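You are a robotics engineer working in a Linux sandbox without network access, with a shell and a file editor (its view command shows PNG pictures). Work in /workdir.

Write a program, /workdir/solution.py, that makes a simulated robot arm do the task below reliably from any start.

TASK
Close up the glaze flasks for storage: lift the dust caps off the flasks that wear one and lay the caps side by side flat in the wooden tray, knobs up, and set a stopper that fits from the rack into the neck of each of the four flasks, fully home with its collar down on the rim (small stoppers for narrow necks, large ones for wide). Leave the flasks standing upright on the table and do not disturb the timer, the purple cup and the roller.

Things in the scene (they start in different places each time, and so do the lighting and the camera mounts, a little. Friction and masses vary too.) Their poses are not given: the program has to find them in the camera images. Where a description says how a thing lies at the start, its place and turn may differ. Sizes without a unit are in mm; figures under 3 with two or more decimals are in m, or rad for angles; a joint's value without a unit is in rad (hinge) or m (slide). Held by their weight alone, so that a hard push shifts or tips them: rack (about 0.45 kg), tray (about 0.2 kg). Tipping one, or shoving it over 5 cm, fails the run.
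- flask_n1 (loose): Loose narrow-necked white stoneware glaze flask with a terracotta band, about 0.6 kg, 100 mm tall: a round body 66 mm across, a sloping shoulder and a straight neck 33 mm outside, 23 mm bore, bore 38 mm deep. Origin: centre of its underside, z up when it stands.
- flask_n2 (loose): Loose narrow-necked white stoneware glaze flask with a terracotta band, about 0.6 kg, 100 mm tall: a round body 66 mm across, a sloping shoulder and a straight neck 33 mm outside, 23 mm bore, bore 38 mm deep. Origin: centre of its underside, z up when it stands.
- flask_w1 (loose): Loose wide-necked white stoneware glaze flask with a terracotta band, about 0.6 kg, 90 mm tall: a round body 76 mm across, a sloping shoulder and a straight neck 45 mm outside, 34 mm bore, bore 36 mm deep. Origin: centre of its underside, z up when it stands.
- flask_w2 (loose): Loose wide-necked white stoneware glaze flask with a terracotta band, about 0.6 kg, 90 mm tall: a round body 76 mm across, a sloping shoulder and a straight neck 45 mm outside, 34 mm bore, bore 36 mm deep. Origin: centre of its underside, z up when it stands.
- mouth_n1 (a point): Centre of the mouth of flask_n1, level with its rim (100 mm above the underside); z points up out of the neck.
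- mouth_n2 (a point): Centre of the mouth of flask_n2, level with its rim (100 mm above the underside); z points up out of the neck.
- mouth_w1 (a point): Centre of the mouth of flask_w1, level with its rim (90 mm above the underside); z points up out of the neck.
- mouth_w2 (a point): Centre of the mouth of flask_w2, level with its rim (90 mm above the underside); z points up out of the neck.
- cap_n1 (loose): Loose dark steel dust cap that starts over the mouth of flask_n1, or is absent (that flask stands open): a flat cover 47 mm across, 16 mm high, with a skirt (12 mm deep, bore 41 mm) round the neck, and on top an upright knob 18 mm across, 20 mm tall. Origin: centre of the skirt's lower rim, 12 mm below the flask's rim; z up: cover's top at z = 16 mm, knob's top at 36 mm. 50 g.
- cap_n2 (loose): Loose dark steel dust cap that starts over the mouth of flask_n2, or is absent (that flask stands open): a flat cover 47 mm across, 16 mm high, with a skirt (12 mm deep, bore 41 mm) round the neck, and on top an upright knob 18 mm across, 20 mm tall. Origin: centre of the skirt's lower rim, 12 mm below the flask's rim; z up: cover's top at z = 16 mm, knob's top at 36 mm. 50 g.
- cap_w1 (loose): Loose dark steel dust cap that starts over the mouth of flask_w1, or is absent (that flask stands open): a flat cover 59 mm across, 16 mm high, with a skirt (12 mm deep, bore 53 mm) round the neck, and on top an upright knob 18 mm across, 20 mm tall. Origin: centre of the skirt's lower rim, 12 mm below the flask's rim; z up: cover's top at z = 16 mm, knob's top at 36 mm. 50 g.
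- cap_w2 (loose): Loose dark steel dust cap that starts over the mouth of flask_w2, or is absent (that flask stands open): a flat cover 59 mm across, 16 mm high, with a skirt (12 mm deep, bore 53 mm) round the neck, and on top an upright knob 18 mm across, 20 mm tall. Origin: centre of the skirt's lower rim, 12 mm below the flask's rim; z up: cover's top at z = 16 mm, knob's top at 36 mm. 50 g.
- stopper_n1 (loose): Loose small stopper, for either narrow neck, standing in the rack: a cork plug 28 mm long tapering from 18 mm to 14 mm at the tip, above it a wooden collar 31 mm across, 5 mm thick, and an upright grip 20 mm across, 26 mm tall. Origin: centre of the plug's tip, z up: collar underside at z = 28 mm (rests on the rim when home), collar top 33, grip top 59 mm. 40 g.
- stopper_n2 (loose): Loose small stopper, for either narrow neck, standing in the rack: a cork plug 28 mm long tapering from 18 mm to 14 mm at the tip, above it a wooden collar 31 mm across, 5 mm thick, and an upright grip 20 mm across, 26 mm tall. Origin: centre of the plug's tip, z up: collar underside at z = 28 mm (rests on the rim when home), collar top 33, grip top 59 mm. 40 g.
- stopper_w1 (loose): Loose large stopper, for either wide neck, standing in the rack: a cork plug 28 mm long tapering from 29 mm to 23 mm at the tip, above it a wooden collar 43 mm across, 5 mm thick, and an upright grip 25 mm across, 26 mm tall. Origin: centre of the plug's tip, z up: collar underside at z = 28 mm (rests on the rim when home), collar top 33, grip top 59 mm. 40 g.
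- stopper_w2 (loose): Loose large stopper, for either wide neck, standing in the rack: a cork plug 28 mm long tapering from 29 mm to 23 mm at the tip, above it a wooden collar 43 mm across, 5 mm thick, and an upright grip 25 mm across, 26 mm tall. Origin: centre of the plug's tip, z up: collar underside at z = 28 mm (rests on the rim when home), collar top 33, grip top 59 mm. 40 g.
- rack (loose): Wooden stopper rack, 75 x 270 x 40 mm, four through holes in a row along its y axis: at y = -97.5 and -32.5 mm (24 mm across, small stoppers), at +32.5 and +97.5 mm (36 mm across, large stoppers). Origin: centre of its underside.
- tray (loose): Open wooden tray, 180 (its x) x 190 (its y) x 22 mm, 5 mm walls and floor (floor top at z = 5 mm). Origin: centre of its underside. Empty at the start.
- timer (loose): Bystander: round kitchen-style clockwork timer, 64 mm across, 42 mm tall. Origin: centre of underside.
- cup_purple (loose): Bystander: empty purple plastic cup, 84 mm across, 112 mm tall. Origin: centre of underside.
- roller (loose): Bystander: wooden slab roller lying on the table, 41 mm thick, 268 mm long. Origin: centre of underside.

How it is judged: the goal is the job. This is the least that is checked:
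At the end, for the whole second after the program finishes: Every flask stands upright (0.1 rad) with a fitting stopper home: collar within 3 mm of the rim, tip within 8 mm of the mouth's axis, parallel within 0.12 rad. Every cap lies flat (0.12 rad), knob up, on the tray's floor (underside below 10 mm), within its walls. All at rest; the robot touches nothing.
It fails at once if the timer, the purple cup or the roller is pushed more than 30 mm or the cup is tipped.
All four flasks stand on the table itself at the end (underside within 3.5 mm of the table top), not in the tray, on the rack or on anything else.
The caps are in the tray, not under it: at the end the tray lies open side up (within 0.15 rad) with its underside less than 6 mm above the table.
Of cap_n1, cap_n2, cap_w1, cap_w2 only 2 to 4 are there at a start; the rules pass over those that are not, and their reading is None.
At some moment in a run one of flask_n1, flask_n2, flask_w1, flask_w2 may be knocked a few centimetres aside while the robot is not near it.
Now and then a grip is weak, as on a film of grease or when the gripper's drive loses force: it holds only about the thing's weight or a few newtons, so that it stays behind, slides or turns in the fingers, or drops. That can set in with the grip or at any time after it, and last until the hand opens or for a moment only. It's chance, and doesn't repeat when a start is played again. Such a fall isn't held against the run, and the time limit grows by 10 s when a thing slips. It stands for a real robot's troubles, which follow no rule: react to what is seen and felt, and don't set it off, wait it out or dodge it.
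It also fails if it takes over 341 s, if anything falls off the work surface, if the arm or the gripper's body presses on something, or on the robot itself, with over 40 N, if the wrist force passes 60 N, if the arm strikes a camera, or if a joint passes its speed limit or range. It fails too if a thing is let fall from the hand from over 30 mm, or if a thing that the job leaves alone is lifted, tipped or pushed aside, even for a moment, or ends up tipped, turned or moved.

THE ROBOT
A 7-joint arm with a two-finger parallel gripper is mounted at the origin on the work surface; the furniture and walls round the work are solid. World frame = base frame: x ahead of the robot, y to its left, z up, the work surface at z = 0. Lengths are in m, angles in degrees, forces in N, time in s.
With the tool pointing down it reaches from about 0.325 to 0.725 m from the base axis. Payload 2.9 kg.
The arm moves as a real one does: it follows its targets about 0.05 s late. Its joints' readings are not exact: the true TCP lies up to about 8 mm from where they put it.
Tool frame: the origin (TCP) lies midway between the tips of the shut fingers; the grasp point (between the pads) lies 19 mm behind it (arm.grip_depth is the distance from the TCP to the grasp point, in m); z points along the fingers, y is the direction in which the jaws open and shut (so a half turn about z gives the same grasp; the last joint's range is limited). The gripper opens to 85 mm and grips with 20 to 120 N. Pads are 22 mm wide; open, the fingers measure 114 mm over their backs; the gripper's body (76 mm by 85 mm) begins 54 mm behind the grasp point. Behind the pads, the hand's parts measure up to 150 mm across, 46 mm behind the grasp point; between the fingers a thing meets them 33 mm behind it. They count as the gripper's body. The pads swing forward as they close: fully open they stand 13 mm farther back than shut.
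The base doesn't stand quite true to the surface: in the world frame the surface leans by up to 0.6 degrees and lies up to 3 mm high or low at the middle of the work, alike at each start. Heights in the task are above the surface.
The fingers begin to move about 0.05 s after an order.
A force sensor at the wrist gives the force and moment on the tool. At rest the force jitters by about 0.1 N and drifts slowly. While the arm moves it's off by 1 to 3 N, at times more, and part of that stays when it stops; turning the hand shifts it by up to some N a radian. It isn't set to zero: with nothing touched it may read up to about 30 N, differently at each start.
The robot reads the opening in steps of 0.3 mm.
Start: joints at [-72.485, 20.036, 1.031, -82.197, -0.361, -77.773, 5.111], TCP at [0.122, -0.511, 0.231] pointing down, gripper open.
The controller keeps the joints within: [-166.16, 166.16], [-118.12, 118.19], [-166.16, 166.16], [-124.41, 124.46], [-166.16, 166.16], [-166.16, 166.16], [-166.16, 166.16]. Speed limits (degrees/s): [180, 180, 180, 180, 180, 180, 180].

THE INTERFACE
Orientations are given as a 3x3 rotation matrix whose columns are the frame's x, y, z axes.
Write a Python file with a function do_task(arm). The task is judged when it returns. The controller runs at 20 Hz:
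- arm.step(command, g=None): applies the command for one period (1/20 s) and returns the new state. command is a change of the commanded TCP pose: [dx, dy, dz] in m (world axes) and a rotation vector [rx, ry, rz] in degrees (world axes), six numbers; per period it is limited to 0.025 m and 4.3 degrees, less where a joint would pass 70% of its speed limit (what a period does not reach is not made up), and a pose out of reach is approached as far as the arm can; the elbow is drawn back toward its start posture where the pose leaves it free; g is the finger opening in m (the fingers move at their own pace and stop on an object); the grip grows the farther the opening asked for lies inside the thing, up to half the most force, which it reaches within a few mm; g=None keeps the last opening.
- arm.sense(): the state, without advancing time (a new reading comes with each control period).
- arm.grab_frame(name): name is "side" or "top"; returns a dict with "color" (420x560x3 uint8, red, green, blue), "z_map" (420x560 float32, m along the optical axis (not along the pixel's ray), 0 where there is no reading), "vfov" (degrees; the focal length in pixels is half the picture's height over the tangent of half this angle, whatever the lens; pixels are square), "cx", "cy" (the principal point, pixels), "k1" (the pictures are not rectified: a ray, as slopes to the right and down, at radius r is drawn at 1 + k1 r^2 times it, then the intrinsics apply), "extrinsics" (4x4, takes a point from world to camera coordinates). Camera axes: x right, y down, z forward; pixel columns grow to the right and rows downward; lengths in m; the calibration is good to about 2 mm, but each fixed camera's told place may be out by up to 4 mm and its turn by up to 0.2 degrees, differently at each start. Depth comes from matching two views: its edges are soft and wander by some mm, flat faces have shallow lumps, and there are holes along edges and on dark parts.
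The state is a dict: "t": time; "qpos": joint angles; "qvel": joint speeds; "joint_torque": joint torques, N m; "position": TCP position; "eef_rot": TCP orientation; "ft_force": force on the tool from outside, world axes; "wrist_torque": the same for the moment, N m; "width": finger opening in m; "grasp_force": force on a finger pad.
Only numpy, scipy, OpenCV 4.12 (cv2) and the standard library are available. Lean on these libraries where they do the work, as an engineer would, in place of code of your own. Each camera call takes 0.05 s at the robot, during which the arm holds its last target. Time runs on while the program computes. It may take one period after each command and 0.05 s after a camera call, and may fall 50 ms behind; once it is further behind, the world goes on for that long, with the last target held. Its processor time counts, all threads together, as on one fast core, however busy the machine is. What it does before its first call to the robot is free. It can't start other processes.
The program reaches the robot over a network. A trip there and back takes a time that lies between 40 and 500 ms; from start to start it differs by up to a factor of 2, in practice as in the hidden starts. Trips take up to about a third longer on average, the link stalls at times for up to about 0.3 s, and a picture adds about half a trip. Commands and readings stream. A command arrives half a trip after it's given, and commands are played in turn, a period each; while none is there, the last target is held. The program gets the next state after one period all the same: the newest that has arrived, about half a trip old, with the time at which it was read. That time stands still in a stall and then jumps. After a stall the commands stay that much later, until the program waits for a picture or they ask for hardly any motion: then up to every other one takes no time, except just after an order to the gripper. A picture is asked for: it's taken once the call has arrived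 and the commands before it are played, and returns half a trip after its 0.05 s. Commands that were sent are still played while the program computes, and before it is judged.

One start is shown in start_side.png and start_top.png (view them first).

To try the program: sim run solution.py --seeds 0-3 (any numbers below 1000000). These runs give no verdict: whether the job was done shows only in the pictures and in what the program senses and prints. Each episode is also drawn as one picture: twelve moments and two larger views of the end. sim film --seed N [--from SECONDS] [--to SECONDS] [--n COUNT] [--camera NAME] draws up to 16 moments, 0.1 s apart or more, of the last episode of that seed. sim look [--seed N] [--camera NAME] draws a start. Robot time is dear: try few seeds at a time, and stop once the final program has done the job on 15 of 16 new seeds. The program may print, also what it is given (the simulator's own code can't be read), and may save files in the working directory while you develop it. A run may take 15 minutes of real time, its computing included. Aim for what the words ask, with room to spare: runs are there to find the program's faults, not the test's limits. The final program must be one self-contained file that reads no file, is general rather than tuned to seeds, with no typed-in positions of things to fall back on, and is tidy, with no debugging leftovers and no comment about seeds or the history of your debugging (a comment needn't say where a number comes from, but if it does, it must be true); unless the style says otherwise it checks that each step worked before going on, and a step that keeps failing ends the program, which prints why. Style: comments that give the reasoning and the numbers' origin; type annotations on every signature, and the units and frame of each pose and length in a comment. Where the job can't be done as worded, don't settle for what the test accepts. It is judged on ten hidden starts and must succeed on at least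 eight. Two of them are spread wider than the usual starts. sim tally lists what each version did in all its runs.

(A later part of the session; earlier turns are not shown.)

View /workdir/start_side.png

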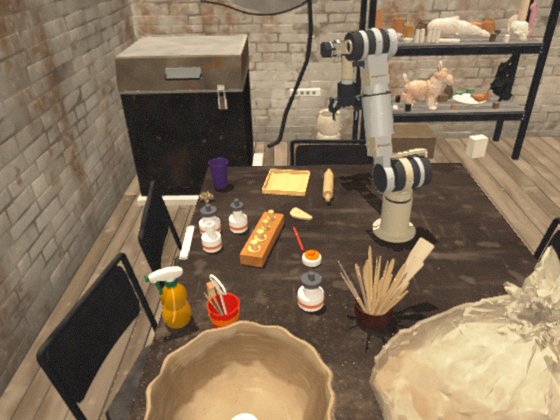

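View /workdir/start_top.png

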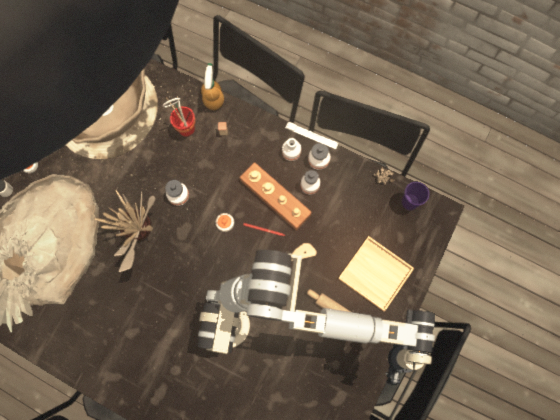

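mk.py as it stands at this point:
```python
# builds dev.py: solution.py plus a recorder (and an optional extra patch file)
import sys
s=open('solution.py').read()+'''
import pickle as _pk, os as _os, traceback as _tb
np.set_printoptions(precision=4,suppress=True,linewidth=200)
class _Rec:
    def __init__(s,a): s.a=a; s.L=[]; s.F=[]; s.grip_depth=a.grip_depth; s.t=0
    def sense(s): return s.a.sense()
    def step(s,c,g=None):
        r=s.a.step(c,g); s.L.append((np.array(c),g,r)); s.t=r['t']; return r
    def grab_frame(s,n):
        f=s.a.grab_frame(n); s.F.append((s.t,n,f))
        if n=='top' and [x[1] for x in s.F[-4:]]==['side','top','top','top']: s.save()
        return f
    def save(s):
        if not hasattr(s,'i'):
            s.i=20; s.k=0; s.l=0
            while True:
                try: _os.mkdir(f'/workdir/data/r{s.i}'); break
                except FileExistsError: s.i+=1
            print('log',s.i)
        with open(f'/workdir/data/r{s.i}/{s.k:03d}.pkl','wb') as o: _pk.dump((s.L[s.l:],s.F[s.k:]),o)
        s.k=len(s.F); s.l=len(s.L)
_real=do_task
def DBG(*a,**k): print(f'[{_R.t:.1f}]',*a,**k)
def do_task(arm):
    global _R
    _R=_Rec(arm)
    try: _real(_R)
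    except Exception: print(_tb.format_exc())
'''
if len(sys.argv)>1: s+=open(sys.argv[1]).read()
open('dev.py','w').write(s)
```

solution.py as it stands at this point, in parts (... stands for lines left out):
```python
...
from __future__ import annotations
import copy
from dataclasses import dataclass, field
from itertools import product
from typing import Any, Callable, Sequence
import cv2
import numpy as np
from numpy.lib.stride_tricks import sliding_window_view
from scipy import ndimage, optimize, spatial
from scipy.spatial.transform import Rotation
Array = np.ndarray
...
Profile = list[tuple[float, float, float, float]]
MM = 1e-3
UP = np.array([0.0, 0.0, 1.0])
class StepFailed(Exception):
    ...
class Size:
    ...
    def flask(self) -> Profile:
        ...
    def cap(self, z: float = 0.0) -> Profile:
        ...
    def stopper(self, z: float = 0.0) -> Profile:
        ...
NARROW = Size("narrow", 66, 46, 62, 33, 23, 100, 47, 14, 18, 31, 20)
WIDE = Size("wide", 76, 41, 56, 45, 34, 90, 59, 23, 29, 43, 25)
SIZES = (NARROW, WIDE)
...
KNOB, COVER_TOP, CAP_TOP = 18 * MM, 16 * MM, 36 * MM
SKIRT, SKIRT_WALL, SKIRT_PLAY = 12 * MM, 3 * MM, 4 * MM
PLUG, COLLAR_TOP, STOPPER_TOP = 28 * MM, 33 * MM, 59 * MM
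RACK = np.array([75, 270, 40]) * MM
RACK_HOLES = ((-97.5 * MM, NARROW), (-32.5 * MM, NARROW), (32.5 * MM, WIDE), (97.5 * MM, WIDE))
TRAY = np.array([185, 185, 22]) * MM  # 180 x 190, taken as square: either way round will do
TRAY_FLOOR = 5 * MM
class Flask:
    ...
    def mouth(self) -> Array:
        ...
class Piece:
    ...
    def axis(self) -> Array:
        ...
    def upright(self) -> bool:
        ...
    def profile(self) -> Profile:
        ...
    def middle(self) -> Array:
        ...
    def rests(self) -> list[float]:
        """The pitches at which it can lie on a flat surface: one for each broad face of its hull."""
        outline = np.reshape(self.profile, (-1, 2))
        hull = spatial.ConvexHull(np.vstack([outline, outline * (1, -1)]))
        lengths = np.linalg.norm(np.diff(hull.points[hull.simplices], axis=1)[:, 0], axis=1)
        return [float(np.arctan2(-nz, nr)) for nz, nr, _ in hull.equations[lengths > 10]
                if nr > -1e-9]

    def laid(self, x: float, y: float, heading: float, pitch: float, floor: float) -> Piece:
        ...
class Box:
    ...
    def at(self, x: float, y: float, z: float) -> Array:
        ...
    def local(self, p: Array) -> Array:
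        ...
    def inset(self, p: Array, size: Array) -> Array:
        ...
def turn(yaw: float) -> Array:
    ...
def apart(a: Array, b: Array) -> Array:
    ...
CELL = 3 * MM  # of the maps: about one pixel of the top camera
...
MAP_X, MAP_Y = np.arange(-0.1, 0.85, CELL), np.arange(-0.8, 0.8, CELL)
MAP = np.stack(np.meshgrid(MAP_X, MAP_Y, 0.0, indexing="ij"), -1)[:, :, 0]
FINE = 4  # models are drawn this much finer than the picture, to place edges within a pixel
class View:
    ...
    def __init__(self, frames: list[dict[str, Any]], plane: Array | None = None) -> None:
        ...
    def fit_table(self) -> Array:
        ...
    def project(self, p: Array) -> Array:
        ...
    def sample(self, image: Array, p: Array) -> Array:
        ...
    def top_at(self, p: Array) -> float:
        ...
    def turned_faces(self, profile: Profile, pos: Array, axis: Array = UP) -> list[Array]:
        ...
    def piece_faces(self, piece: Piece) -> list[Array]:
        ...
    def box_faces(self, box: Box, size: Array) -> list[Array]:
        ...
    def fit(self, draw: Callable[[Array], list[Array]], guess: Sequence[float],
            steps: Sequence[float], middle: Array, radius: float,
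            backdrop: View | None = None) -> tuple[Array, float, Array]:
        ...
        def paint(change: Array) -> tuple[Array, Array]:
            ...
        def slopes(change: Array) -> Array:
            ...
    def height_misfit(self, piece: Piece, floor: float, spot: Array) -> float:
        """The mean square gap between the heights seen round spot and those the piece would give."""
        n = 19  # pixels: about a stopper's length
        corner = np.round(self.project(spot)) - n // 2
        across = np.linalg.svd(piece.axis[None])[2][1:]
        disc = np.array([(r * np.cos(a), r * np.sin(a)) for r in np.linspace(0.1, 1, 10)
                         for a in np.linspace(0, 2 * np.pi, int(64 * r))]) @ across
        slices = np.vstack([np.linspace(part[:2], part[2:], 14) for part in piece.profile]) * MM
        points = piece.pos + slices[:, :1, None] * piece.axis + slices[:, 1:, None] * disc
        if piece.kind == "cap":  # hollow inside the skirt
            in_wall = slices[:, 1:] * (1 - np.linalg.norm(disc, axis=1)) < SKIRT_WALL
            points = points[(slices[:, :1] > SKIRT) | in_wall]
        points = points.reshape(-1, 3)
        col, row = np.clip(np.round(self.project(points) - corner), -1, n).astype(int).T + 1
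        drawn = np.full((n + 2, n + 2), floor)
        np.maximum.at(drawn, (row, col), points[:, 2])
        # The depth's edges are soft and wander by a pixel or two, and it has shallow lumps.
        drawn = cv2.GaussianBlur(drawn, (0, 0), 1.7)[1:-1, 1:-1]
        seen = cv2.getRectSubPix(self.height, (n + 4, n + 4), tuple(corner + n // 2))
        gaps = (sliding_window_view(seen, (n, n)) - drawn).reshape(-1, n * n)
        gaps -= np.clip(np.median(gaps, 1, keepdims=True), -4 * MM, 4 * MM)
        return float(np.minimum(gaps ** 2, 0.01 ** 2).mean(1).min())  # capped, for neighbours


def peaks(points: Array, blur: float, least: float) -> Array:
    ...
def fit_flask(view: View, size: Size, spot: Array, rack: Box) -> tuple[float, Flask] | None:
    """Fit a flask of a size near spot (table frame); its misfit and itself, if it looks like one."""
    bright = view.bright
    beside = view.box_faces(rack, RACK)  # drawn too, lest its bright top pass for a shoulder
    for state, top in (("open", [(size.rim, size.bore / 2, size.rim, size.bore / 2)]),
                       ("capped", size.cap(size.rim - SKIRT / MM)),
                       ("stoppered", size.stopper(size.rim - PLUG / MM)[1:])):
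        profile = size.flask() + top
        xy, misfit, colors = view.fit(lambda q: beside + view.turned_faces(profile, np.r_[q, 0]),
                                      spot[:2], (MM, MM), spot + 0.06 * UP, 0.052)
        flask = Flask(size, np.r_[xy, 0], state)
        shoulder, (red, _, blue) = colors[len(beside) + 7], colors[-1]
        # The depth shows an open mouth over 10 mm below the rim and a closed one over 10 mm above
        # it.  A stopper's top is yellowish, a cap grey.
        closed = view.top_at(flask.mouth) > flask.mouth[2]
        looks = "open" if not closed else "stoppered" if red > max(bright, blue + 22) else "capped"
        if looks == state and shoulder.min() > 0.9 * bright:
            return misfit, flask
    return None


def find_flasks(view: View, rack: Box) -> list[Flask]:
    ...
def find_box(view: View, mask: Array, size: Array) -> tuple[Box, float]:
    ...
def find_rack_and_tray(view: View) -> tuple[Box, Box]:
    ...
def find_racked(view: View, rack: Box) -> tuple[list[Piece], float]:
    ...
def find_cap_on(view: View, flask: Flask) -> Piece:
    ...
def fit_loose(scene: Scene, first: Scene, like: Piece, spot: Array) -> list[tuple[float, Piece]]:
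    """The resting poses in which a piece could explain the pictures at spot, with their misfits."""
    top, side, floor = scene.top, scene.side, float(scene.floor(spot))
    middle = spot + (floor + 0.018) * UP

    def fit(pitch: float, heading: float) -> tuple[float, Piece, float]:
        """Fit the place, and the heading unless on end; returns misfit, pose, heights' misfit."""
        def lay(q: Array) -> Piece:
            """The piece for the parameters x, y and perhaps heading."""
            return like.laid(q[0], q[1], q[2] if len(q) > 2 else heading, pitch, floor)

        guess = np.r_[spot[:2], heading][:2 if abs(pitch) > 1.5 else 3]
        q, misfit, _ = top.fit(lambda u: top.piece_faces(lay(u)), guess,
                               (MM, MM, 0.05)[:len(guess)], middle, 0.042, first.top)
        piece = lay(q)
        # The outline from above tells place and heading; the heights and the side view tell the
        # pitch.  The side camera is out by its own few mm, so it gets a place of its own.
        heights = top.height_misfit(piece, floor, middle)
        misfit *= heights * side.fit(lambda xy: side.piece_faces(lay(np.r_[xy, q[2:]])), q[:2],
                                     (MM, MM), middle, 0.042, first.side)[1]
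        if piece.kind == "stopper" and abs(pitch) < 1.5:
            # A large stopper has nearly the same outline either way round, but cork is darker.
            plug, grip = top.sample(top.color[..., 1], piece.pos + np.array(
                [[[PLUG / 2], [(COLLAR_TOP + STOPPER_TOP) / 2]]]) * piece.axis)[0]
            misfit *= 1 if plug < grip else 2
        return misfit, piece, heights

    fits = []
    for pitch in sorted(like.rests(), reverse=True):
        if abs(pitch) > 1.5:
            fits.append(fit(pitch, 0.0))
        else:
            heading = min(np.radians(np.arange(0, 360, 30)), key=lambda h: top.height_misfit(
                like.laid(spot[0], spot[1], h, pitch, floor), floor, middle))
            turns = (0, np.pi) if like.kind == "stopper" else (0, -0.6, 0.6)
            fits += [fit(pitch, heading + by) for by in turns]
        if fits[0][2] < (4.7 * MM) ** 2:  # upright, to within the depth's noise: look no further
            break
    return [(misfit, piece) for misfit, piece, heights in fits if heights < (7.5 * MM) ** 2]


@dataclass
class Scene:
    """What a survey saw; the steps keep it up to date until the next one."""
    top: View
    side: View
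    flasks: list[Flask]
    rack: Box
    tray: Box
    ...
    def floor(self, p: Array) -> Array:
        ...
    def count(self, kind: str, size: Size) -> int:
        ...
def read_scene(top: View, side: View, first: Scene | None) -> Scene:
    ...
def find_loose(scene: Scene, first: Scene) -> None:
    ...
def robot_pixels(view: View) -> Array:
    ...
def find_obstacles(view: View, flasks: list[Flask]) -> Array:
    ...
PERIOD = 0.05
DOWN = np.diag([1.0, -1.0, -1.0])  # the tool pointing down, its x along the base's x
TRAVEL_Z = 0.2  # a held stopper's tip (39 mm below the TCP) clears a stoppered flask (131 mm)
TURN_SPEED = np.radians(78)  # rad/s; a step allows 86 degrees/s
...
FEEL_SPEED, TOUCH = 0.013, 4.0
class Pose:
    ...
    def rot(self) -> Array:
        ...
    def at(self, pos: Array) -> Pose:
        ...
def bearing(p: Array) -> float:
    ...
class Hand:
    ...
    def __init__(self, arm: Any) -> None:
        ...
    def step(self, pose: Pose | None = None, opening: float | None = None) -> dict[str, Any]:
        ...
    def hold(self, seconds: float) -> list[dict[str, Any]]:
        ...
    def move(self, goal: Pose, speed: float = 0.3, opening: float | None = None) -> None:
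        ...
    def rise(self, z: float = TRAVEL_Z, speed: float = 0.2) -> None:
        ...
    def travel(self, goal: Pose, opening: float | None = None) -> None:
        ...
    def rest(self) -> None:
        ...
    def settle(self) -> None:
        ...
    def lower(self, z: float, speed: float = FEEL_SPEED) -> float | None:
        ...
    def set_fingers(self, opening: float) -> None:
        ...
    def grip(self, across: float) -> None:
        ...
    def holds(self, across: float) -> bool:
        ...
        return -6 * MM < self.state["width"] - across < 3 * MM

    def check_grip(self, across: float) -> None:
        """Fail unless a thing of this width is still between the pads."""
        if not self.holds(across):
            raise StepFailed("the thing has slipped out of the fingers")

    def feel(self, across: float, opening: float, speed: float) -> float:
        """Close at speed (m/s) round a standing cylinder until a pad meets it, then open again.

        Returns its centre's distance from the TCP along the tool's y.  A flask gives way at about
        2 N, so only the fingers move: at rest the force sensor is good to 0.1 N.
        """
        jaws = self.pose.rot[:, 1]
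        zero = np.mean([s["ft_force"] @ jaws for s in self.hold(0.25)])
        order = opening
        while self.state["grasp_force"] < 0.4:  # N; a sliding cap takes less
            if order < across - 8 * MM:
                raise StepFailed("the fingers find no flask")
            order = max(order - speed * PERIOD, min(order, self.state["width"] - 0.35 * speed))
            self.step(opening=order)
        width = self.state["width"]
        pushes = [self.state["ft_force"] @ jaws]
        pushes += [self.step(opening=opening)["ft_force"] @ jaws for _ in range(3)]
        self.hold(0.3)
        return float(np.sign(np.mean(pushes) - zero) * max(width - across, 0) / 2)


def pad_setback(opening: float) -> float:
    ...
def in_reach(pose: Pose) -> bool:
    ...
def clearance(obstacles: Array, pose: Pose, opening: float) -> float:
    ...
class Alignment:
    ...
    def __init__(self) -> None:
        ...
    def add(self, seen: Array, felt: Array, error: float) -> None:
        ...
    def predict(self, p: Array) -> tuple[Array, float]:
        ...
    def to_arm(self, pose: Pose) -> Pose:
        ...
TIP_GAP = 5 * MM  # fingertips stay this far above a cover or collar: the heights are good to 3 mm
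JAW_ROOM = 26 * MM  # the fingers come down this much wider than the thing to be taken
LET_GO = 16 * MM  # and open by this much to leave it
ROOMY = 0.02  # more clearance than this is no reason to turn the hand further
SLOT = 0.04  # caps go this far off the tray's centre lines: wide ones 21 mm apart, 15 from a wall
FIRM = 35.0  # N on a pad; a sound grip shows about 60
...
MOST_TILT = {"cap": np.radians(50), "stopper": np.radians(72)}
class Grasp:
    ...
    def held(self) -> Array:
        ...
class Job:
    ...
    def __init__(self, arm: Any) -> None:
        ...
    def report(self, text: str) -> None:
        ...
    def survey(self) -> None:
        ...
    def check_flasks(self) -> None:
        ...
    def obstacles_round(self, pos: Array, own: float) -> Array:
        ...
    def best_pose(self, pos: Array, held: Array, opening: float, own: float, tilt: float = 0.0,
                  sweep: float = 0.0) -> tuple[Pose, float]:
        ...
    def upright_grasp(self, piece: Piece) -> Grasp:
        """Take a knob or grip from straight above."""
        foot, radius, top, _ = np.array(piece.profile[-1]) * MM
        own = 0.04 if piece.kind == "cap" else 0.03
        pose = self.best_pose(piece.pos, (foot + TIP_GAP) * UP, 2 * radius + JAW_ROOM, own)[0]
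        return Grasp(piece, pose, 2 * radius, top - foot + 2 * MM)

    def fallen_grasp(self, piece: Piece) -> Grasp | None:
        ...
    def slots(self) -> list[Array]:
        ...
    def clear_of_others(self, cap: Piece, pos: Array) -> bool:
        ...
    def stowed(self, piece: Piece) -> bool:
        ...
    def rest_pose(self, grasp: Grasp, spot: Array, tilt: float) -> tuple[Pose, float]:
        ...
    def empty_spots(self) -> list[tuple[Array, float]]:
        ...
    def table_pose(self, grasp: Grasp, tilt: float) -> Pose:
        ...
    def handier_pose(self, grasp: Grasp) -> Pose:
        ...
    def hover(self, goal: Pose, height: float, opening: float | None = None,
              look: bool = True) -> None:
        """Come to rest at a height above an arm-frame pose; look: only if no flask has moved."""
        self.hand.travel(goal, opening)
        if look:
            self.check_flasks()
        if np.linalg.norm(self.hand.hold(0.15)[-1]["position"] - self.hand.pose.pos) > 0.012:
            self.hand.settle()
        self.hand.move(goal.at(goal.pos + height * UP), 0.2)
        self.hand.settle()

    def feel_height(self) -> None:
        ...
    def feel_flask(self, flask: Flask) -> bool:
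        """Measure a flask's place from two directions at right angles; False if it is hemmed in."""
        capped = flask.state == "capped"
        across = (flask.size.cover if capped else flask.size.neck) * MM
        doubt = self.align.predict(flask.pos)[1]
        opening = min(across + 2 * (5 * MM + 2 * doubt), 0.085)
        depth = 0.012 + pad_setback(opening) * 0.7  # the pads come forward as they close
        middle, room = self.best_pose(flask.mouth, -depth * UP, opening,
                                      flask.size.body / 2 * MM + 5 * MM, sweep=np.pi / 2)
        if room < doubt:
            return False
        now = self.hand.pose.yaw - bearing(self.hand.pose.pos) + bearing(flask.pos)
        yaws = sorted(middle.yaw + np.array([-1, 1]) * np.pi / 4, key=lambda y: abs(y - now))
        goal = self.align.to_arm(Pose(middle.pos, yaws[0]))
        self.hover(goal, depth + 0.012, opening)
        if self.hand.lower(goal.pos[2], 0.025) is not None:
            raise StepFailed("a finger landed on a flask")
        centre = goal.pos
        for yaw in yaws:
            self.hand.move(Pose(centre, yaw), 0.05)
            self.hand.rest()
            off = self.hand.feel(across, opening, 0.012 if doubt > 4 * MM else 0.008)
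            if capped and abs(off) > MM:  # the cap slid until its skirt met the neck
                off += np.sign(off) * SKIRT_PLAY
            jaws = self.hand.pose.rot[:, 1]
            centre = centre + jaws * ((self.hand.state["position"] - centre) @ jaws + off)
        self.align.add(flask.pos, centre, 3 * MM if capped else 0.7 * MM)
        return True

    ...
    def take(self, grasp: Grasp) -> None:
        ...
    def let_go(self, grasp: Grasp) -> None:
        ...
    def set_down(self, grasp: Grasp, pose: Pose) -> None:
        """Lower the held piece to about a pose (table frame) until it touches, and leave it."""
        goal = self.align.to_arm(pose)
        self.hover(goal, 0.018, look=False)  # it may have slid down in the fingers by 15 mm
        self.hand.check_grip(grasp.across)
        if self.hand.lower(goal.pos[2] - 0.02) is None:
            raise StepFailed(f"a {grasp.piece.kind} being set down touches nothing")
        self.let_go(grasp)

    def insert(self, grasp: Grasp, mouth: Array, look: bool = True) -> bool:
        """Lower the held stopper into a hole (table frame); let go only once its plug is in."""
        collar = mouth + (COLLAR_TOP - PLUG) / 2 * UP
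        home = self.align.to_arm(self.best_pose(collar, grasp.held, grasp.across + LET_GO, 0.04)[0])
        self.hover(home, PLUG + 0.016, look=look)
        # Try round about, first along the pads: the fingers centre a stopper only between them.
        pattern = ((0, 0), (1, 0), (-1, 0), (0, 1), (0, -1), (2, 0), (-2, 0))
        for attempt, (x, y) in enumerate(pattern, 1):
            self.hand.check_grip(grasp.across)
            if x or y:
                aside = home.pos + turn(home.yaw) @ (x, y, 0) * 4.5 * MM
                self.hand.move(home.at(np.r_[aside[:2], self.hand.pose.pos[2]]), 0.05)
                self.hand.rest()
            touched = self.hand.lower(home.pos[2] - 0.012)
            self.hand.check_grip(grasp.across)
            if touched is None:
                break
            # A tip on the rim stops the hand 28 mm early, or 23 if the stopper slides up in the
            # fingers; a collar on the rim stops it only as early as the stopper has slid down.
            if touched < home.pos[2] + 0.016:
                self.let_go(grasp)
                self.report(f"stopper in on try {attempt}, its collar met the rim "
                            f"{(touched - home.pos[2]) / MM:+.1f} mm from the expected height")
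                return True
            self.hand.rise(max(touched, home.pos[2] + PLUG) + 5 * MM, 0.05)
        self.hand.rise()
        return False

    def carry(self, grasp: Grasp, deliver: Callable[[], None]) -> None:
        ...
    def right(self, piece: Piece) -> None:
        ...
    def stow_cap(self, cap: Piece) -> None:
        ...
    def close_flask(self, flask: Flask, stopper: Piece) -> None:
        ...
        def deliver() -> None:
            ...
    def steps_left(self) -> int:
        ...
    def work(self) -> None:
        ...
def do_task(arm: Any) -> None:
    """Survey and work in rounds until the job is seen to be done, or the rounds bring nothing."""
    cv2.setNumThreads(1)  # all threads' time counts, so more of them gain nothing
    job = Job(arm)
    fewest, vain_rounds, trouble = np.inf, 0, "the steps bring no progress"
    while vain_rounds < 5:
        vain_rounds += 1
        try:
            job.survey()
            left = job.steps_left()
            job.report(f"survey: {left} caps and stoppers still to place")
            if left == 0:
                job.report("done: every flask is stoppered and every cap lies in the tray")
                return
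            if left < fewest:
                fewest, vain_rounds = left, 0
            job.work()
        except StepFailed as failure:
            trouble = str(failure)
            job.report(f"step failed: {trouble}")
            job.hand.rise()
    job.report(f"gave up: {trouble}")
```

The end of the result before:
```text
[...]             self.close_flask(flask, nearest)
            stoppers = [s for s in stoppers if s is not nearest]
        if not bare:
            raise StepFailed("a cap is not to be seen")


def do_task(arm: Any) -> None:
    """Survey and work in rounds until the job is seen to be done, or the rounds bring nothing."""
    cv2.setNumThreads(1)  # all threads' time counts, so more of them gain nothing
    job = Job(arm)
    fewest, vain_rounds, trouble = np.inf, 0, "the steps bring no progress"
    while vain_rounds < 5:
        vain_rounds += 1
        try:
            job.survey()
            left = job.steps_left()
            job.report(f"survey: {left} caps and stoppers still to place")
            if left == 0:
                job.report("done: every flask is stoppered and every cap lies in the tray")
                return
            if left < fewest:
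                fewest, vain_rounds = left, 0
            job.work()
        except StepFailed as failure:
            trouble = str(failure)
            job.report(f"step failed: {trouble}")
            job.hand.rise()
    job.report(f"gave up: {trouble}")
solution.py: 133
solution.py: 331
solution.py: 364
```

```bash
cd /workdir; python3 - <<'E'
s=open('solution.py').read()
def rep(a,b):
    global s
    assert a in s,a
    s=s.replace(a,b)
rep('''              look: bool = True) -> None:
        """Come to rest at a height above an arm-frame pose; look: only if no flask has moved."""
        self.hand.travel(goal, opening)
''','''              holding: Grasp | None = None, look: bool = True) -> None:
        """Come to rest at a height above an arm-frame pose.

        The hand does not come down if it has lost what it is holding, which may now lie below,
        or if a look shows that a flask has moved.
        """
        self.hand.travel(goal, opening)
''')
rep('''            self.hand.settle()
        self.hand.move(goal.at(goal.pos + height''','''            self.hand.settle()
        if holding:
            self.hand.check_grip(holding.across)
        self.hand.move(goal.at(goal.pos + height''')
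rep("self.hover(goal, 0.018, look=False)  # it may have slid down in the fingers by 15 mm","self.hover(goal, 0.018, holding=grasp, look=False)  # it may have slid down by 15 mm")
rep("self.hover(home, PLUG + 0.016, look=look)","self.hover(home, PLUG + 0.016, holding=grasp, look=look)")
rep('''        pose = self.best_pose(piece.pos, (foot + TIP_GAP) * UP, 2 * radius + JAW_ROOM, own)[0]
''','''        pose, room = self.best_pose(piece.pos, (foot + TIP_GAP) * UP, 2 * radius + JAW_ROOM, own)
        if room < -8 * MM:  # more than the smear of the depth's edges accounts for
            raise StepFailed(f"no room for the hand beside a {piece.kind}")
''')
rep('''            job.hand.rise()
    job.report''','''            if job.hand.state["grasp_force"] > FIRM:
                break  # a piece could not be set down; going on would drop it
            job.hand.rise()
    job.report''')
rep('''def feel(self, across: float, opening: float, speed: float) -> float:
        """Close at speed (m/s) round a standing cylinder until a pad meets it, then open again.
''','''def feel(self, across: float, opening: float, speed: float, force: float) -> float:
        """Close at speed (m/s) round a standing cylinder until a pad feels force, then open again.
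''')
rep('''< 0.4:  # N; a sliding cap takes less''','''< force:''')
rep('''            off = self.hand.feel(across, opening, 0.012 if doubt > 4 * MM else 0.008)
''','''            off = self.hand.feel(across, opening, 0.012 if doubt > 4 * MM else 0.008,
                                 0.35 if capped else 0.2)  # a sliding cap shows up to 0.15 N
''')
rep("shoulder.min() > 0.9 * bright","shoulder.min() > 0.8 * bright")
rep('"""What a survey saw; the steps keep it up to date until the next one."""','"""What a survey saw."""')
rep('''"""The pitches at which it can lie on a flat surface: one for each broad face of its hull."""''','''"""The pitches at which it can lie on a flat surface: one per broad face of its hull."""''')
rep('''"""The mean square gap between the heights seen round spot and those the piece would give."""''','''"""The mean square gap between the heights seen round spot and those the piece gives."""''')
rep('''"""Fit a flask of a size near spot (table frame); its misfit and itself, if it looks like one."""''','''"""Fit a flask of a size near spot (table frame): misfit and flask, if it looks like one."""''')
open('solution.py','w').write(s)
E
cat > look.py <<'E'

def _real(arm):
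    import time
    cv2.setNumThreads(1)
    j=Job(arm); j.survey(); sc=j.scene; v=sc.top
    wood=v.color[...,0]>v.bright
    s1=find_box(v,wood&(v.color[...,0]-v.color[...,2]>40)&(abs(v.height-.05)<.03),RACK)[1]; s2=find_box(v,wood&(abs(v.height-.008)<.022),TRAY)[1]
    pol=lambda p:f'{np.hypot(*p[:2]):.2f}/{np.degrees(bearing(p)):.0f}'
    rooms=[]
    for f in sc.flasks: rooms.append(j.best_pose(f.mouth,-.018*UP,.075,f.size.body/2*MM+.005,sweep=np.pi/2)[1])
    rs=[j.best_pose(s.pos,.038*UP,s.size.grip*MM+JAW_ROOM,.03)[1] for s in sc.racked]
    rt=[j.best_pose(s,.021*UP,.034,.03)[1] for s in j.slots()]
    way=[find_racked(v,b)[1] for b in (sc.rack,Box(sc.rack.pos,sc.rack.yaw+np.pi))]
    I=lambda a:[int(x*1e3) for x in a]
    print('R',round(v.bright),f'{s1:.2f} {s2:.2f} way{way[1]/way[0]:.1f} rack',pol(sc.rack.pos),round(np.degrees(sc.rack.yaw)%360),'tray',pol(sc.tray.pos),*[f.size.name[0]+f.state[0]+pol(f.pos) for f in sc.flasks],I(rooms),I(rs),I(rt),'cap',I([apart(find_cap_on(v,f).pos,f.pos) for f in sc.flasks if f.state=='capped']))
E
python3 mk.py look.py; time sim run dev.py --seeds 100-123 | grep -v -e peaks -e printed -e 'ran (' -e drawn | paste - - | cut -c1-260
```

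```text
    log 22	    R 181 0.87 0.82 way1.9 rack 0.51/-10 5 tray 0.65/-37 nc0.61/5 wc0.67/13 nc0.54/39 wc0.69/-8 [18, 20, 17, 18] [4, 4, 8, 3] [32, 23, 25, 23] cap [0, 0, 0, 0]
    log 21	    R 174 0.82 0.83 way1.3 rack 0.49/-5 356 tray 0.47/-39 nc0.58/40 no0.65/-16 wc0.63/1 wo0.59/16 [32, 51, 27, 33] [5, 4, 9, 7] [22, 29, 53, 75] cap [1, 3]
    log 20	    R 174 0.84 0.81 way1.5 rack 0.54/-9 350 tray 0.67/-39 wc0.50/43 wc0.72/19 nc0.55/12 nc0.65/-5 [28, 16, 33, 35] [7, 6, 4, 7] [44, 33, 32, 26] cap [0, 0, 0, 1]
    log 23	    R 174 0.83 0.84 way2.0 rack 0.52/-2 20 tray 0.55/-35 nc0.62/-0 wc0.69/-10 no0.62/9 wo0.55/41 [17, 22, 22, 43] [8, 5, 5, 6] [53, 55, 23, 53] cap [1, 1]
    log 24	    R 171 0.89 0.82 way1.9 rack 0.44/13 22 tray 0.56/-37 nc0.61/10 nc0.58/23 wc0.70/19 wc0.69/-8 [27, 26, 18, 28] [6, 5, 7, 7] [19, 40, 20, 47] cap [1, 0, 2, 1]
    log 25	    R 173 0.85 0.86 way2.0 rack 0.50/8 28 tray 0.63/-38 no0.67/23 wc0.58/-19 no0.61/30 wc0.64/10 [21, 30, 13, 17] [5, 4, 7, 5] [42, 21, 55, 33] cap [0, 0]
    log 26	    R 169 0.86 0.86 way1.1 rack 0.51/7 338 tray 0.58/-38 nc0.60/3 wc0.66/11 nc0.49/24 wo0.63/-8 [18, 16, 23, 19] [7, 8, 6, 6] [59, 57, 20, 24] cap [1, 1, 2]
    log 27	    R 169 0.89 0.89 way2.1 rack 0.52/13 356 tray 0.54/-47 wc0.62/-10 wo0.63/-20 no0.61/38 nc0.67/8 [25, 19, 27, 42] [4, 6, 7, 7] [21, 59, 49, 73] cap [0, 0]
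    log 28	    R 167 0.90 0.87 way1.6 rack 0.48/4 23 tray 0.57/-31 wc0.52/29 wc0.69/-12 nc0.61/1 no0.67/9 [21, 37, 27, 20] [8, 7, 4, 7] [30, 47, 65, 24] cap [1, 2, 4]
    log 29	    R 172 0.85 0.84 way2.5 rack 0.42/15 20 tray 0.53/-41 nc0.62/4 wc0.53/-10 nc0.64/16 wc0.53/31 [29, 27, 30, 18] [9, 6, 4, 8] [26, 21, 25, 41] cap [1, 0, 1, 1]
    log 30	    R 166 0.82 0.84 way1.4 rack 0.43/15 9 tray 0.59/-36 nc0.57/-10 nc0.55/16 wo0.57/45 wo0.67/22 [46, 30, 34, 24] [6, 8, 6, 6] [42, 22, 23, 39] cap [3, 2]
    log 31	    R 168 0.85 0.84 way1.2 rack 0.53/6 345 tray 0.50/-47 wc0.69/21 nc0.44/31 nc0.58/-27 wo0.65/-0 [21, 29, 37, 39] [6, 5, 4, 7] [41, 22, 28, 33] cap [1, 2, 2]
    log 32	    R 168 0.89 0.86 way1.3 rack 0.50/10 39 tray 0.53/-35 nc0.61/-7 wc0.48/35 wc0.59/24 nc0.72/-11 [22, 25, 27, 29] [9, 7, 4, 5] [40, 22, 89, 74] cap [3, 2, 1, 2]
    log 33	    R 176 0.88 0.84 way2.2 rack 0.46/-9 2 tray 0.55/-42 wc0.61/-1 nc0.52/23 no0.61/29 wo0.65/8 [22, 21, 28, 19] [4, 3, 5, 6] [24, 37, 41, 30] cap [0, 0]
    log 35	    R 174 0.83 0.85 way2.6 rack 0.47/15 8 tray 0.50/-38 nc0.61/9 wc0.60/-12 nc0.58/-1 wc0.59/34 [19, 17, 18, 23] [6, 5, 6, 4] [36, 26, 81, 54] cap [0, 1, 1, 1]
    log 34	    R 174 0.88 0.85 way1.8 rack 0.45/-2 7 tray 0.54/-49 no0.65/-6 wo0.57/17 nc0.58/-19 wc0.63/38 [41, 30, 25, 21] [6, 4, 4, 8] [31, 30, 42, 20] cap [0, 0]
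    log 36	    R 177 0.84 0.87 way1.8 rack 0.50/-4 354 tray 0.63/-43 nc0.66/-21 wc0.61/24 nc0.64/13 wo0.46/39 [22, 20, 22, 39] [8, 7, 4, 4] [65, 31, 69, 82] cap [0, 2, 1]
    log 37	    Traceback (most recent call last):
      File "/workdir/dev.py", line 1328, in do_task	        try: _real(_R)
             ~~~~~^^^^	      File "/workdir/dev.py", line 1334, in _real
        j=Job(arm); j.survey(); sc=j.scene; v=sc.top	                    ~~~~~~~~^^
      File "/workdir/dev.py", line 897, in survey	        self.scene = read_scene(top, side, self.first)
                     ~~~~~~~~~~^^^^^^^^^^^^^^^^^^^^^^^	      File "/workdir/dev.py", line 539, in read_scene
        raise StepFailed("four stoppers are not to be seen in the rack")	    program.StepFailed: four stoppers are not to be seen in the rack
    log 38	    R 168 0.89 0.87 way1.6 rack 0.51/15 343 tray 0.58/-29 wc0.59/5 nc0.68/18 no0.46/30 wo0.53/-9 [31, 23, 35, 33] [8, 9, 7, 6] [68, 24, 49, 49] cap [1, 1]
    log 39	    R 172 0.82 0.83 way2.5 rack 0.44/21 33 tray 0.48/-43 wc0.59/-20 nc0.60/45 nc0.55/-6 wc0.63/14 [31, 18, 33, 19] [6, 6, 3, 5] [37, 22, 26, 45] cap [0, 0, 0, 0]
    log 40	    R 174 0.84 0.85 way2.6 rack 0.53/-11 327 tray 0.57/-50 nc0.47/20 no0.64/6 wc0.67/-11 wo0.71/16 [32, 29, 34, 26] [6, 6, 6, 5] [56, 34, 20, 19] cap [0, 1]
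    log 41	    R 173 0.87 0.84 way1.3 rack 0.44/1 11 tray 0.62/-39 nc0.56/-21 wc0.59/-3 wo0.58/9 nc0.44/28 [35, 19, 20, 28] [8, 6, 3, 5] [19, 56, 15, 40] cap [2, 3, 3]
    log 42	    R 173 0.92 0.82 way1.9 rack 0.43/7 1 tray 0.59/-35 nc0.66/-14 wc0.59/21 wo0.54/33 no0.66/-3 [27, 22, 25, 27] [7, 5, 7, 5] [48, 81, 67, 45] cap [2, 1]
    log 43	    R 170 0.86 0.85 way1.2 rack 0.56/-8 21 tray 0.54/-39 nc0.70/20 wc0.62/29 wc0.67/9 no0.71/-9 [19, 16, 21, 39] [7, 7, 7, 7] [25, 20, 78, 58] cap [1, 0, 1]
24 run	

real	4m26.791s
user	0m0.066s
sys	0m0.015s
```

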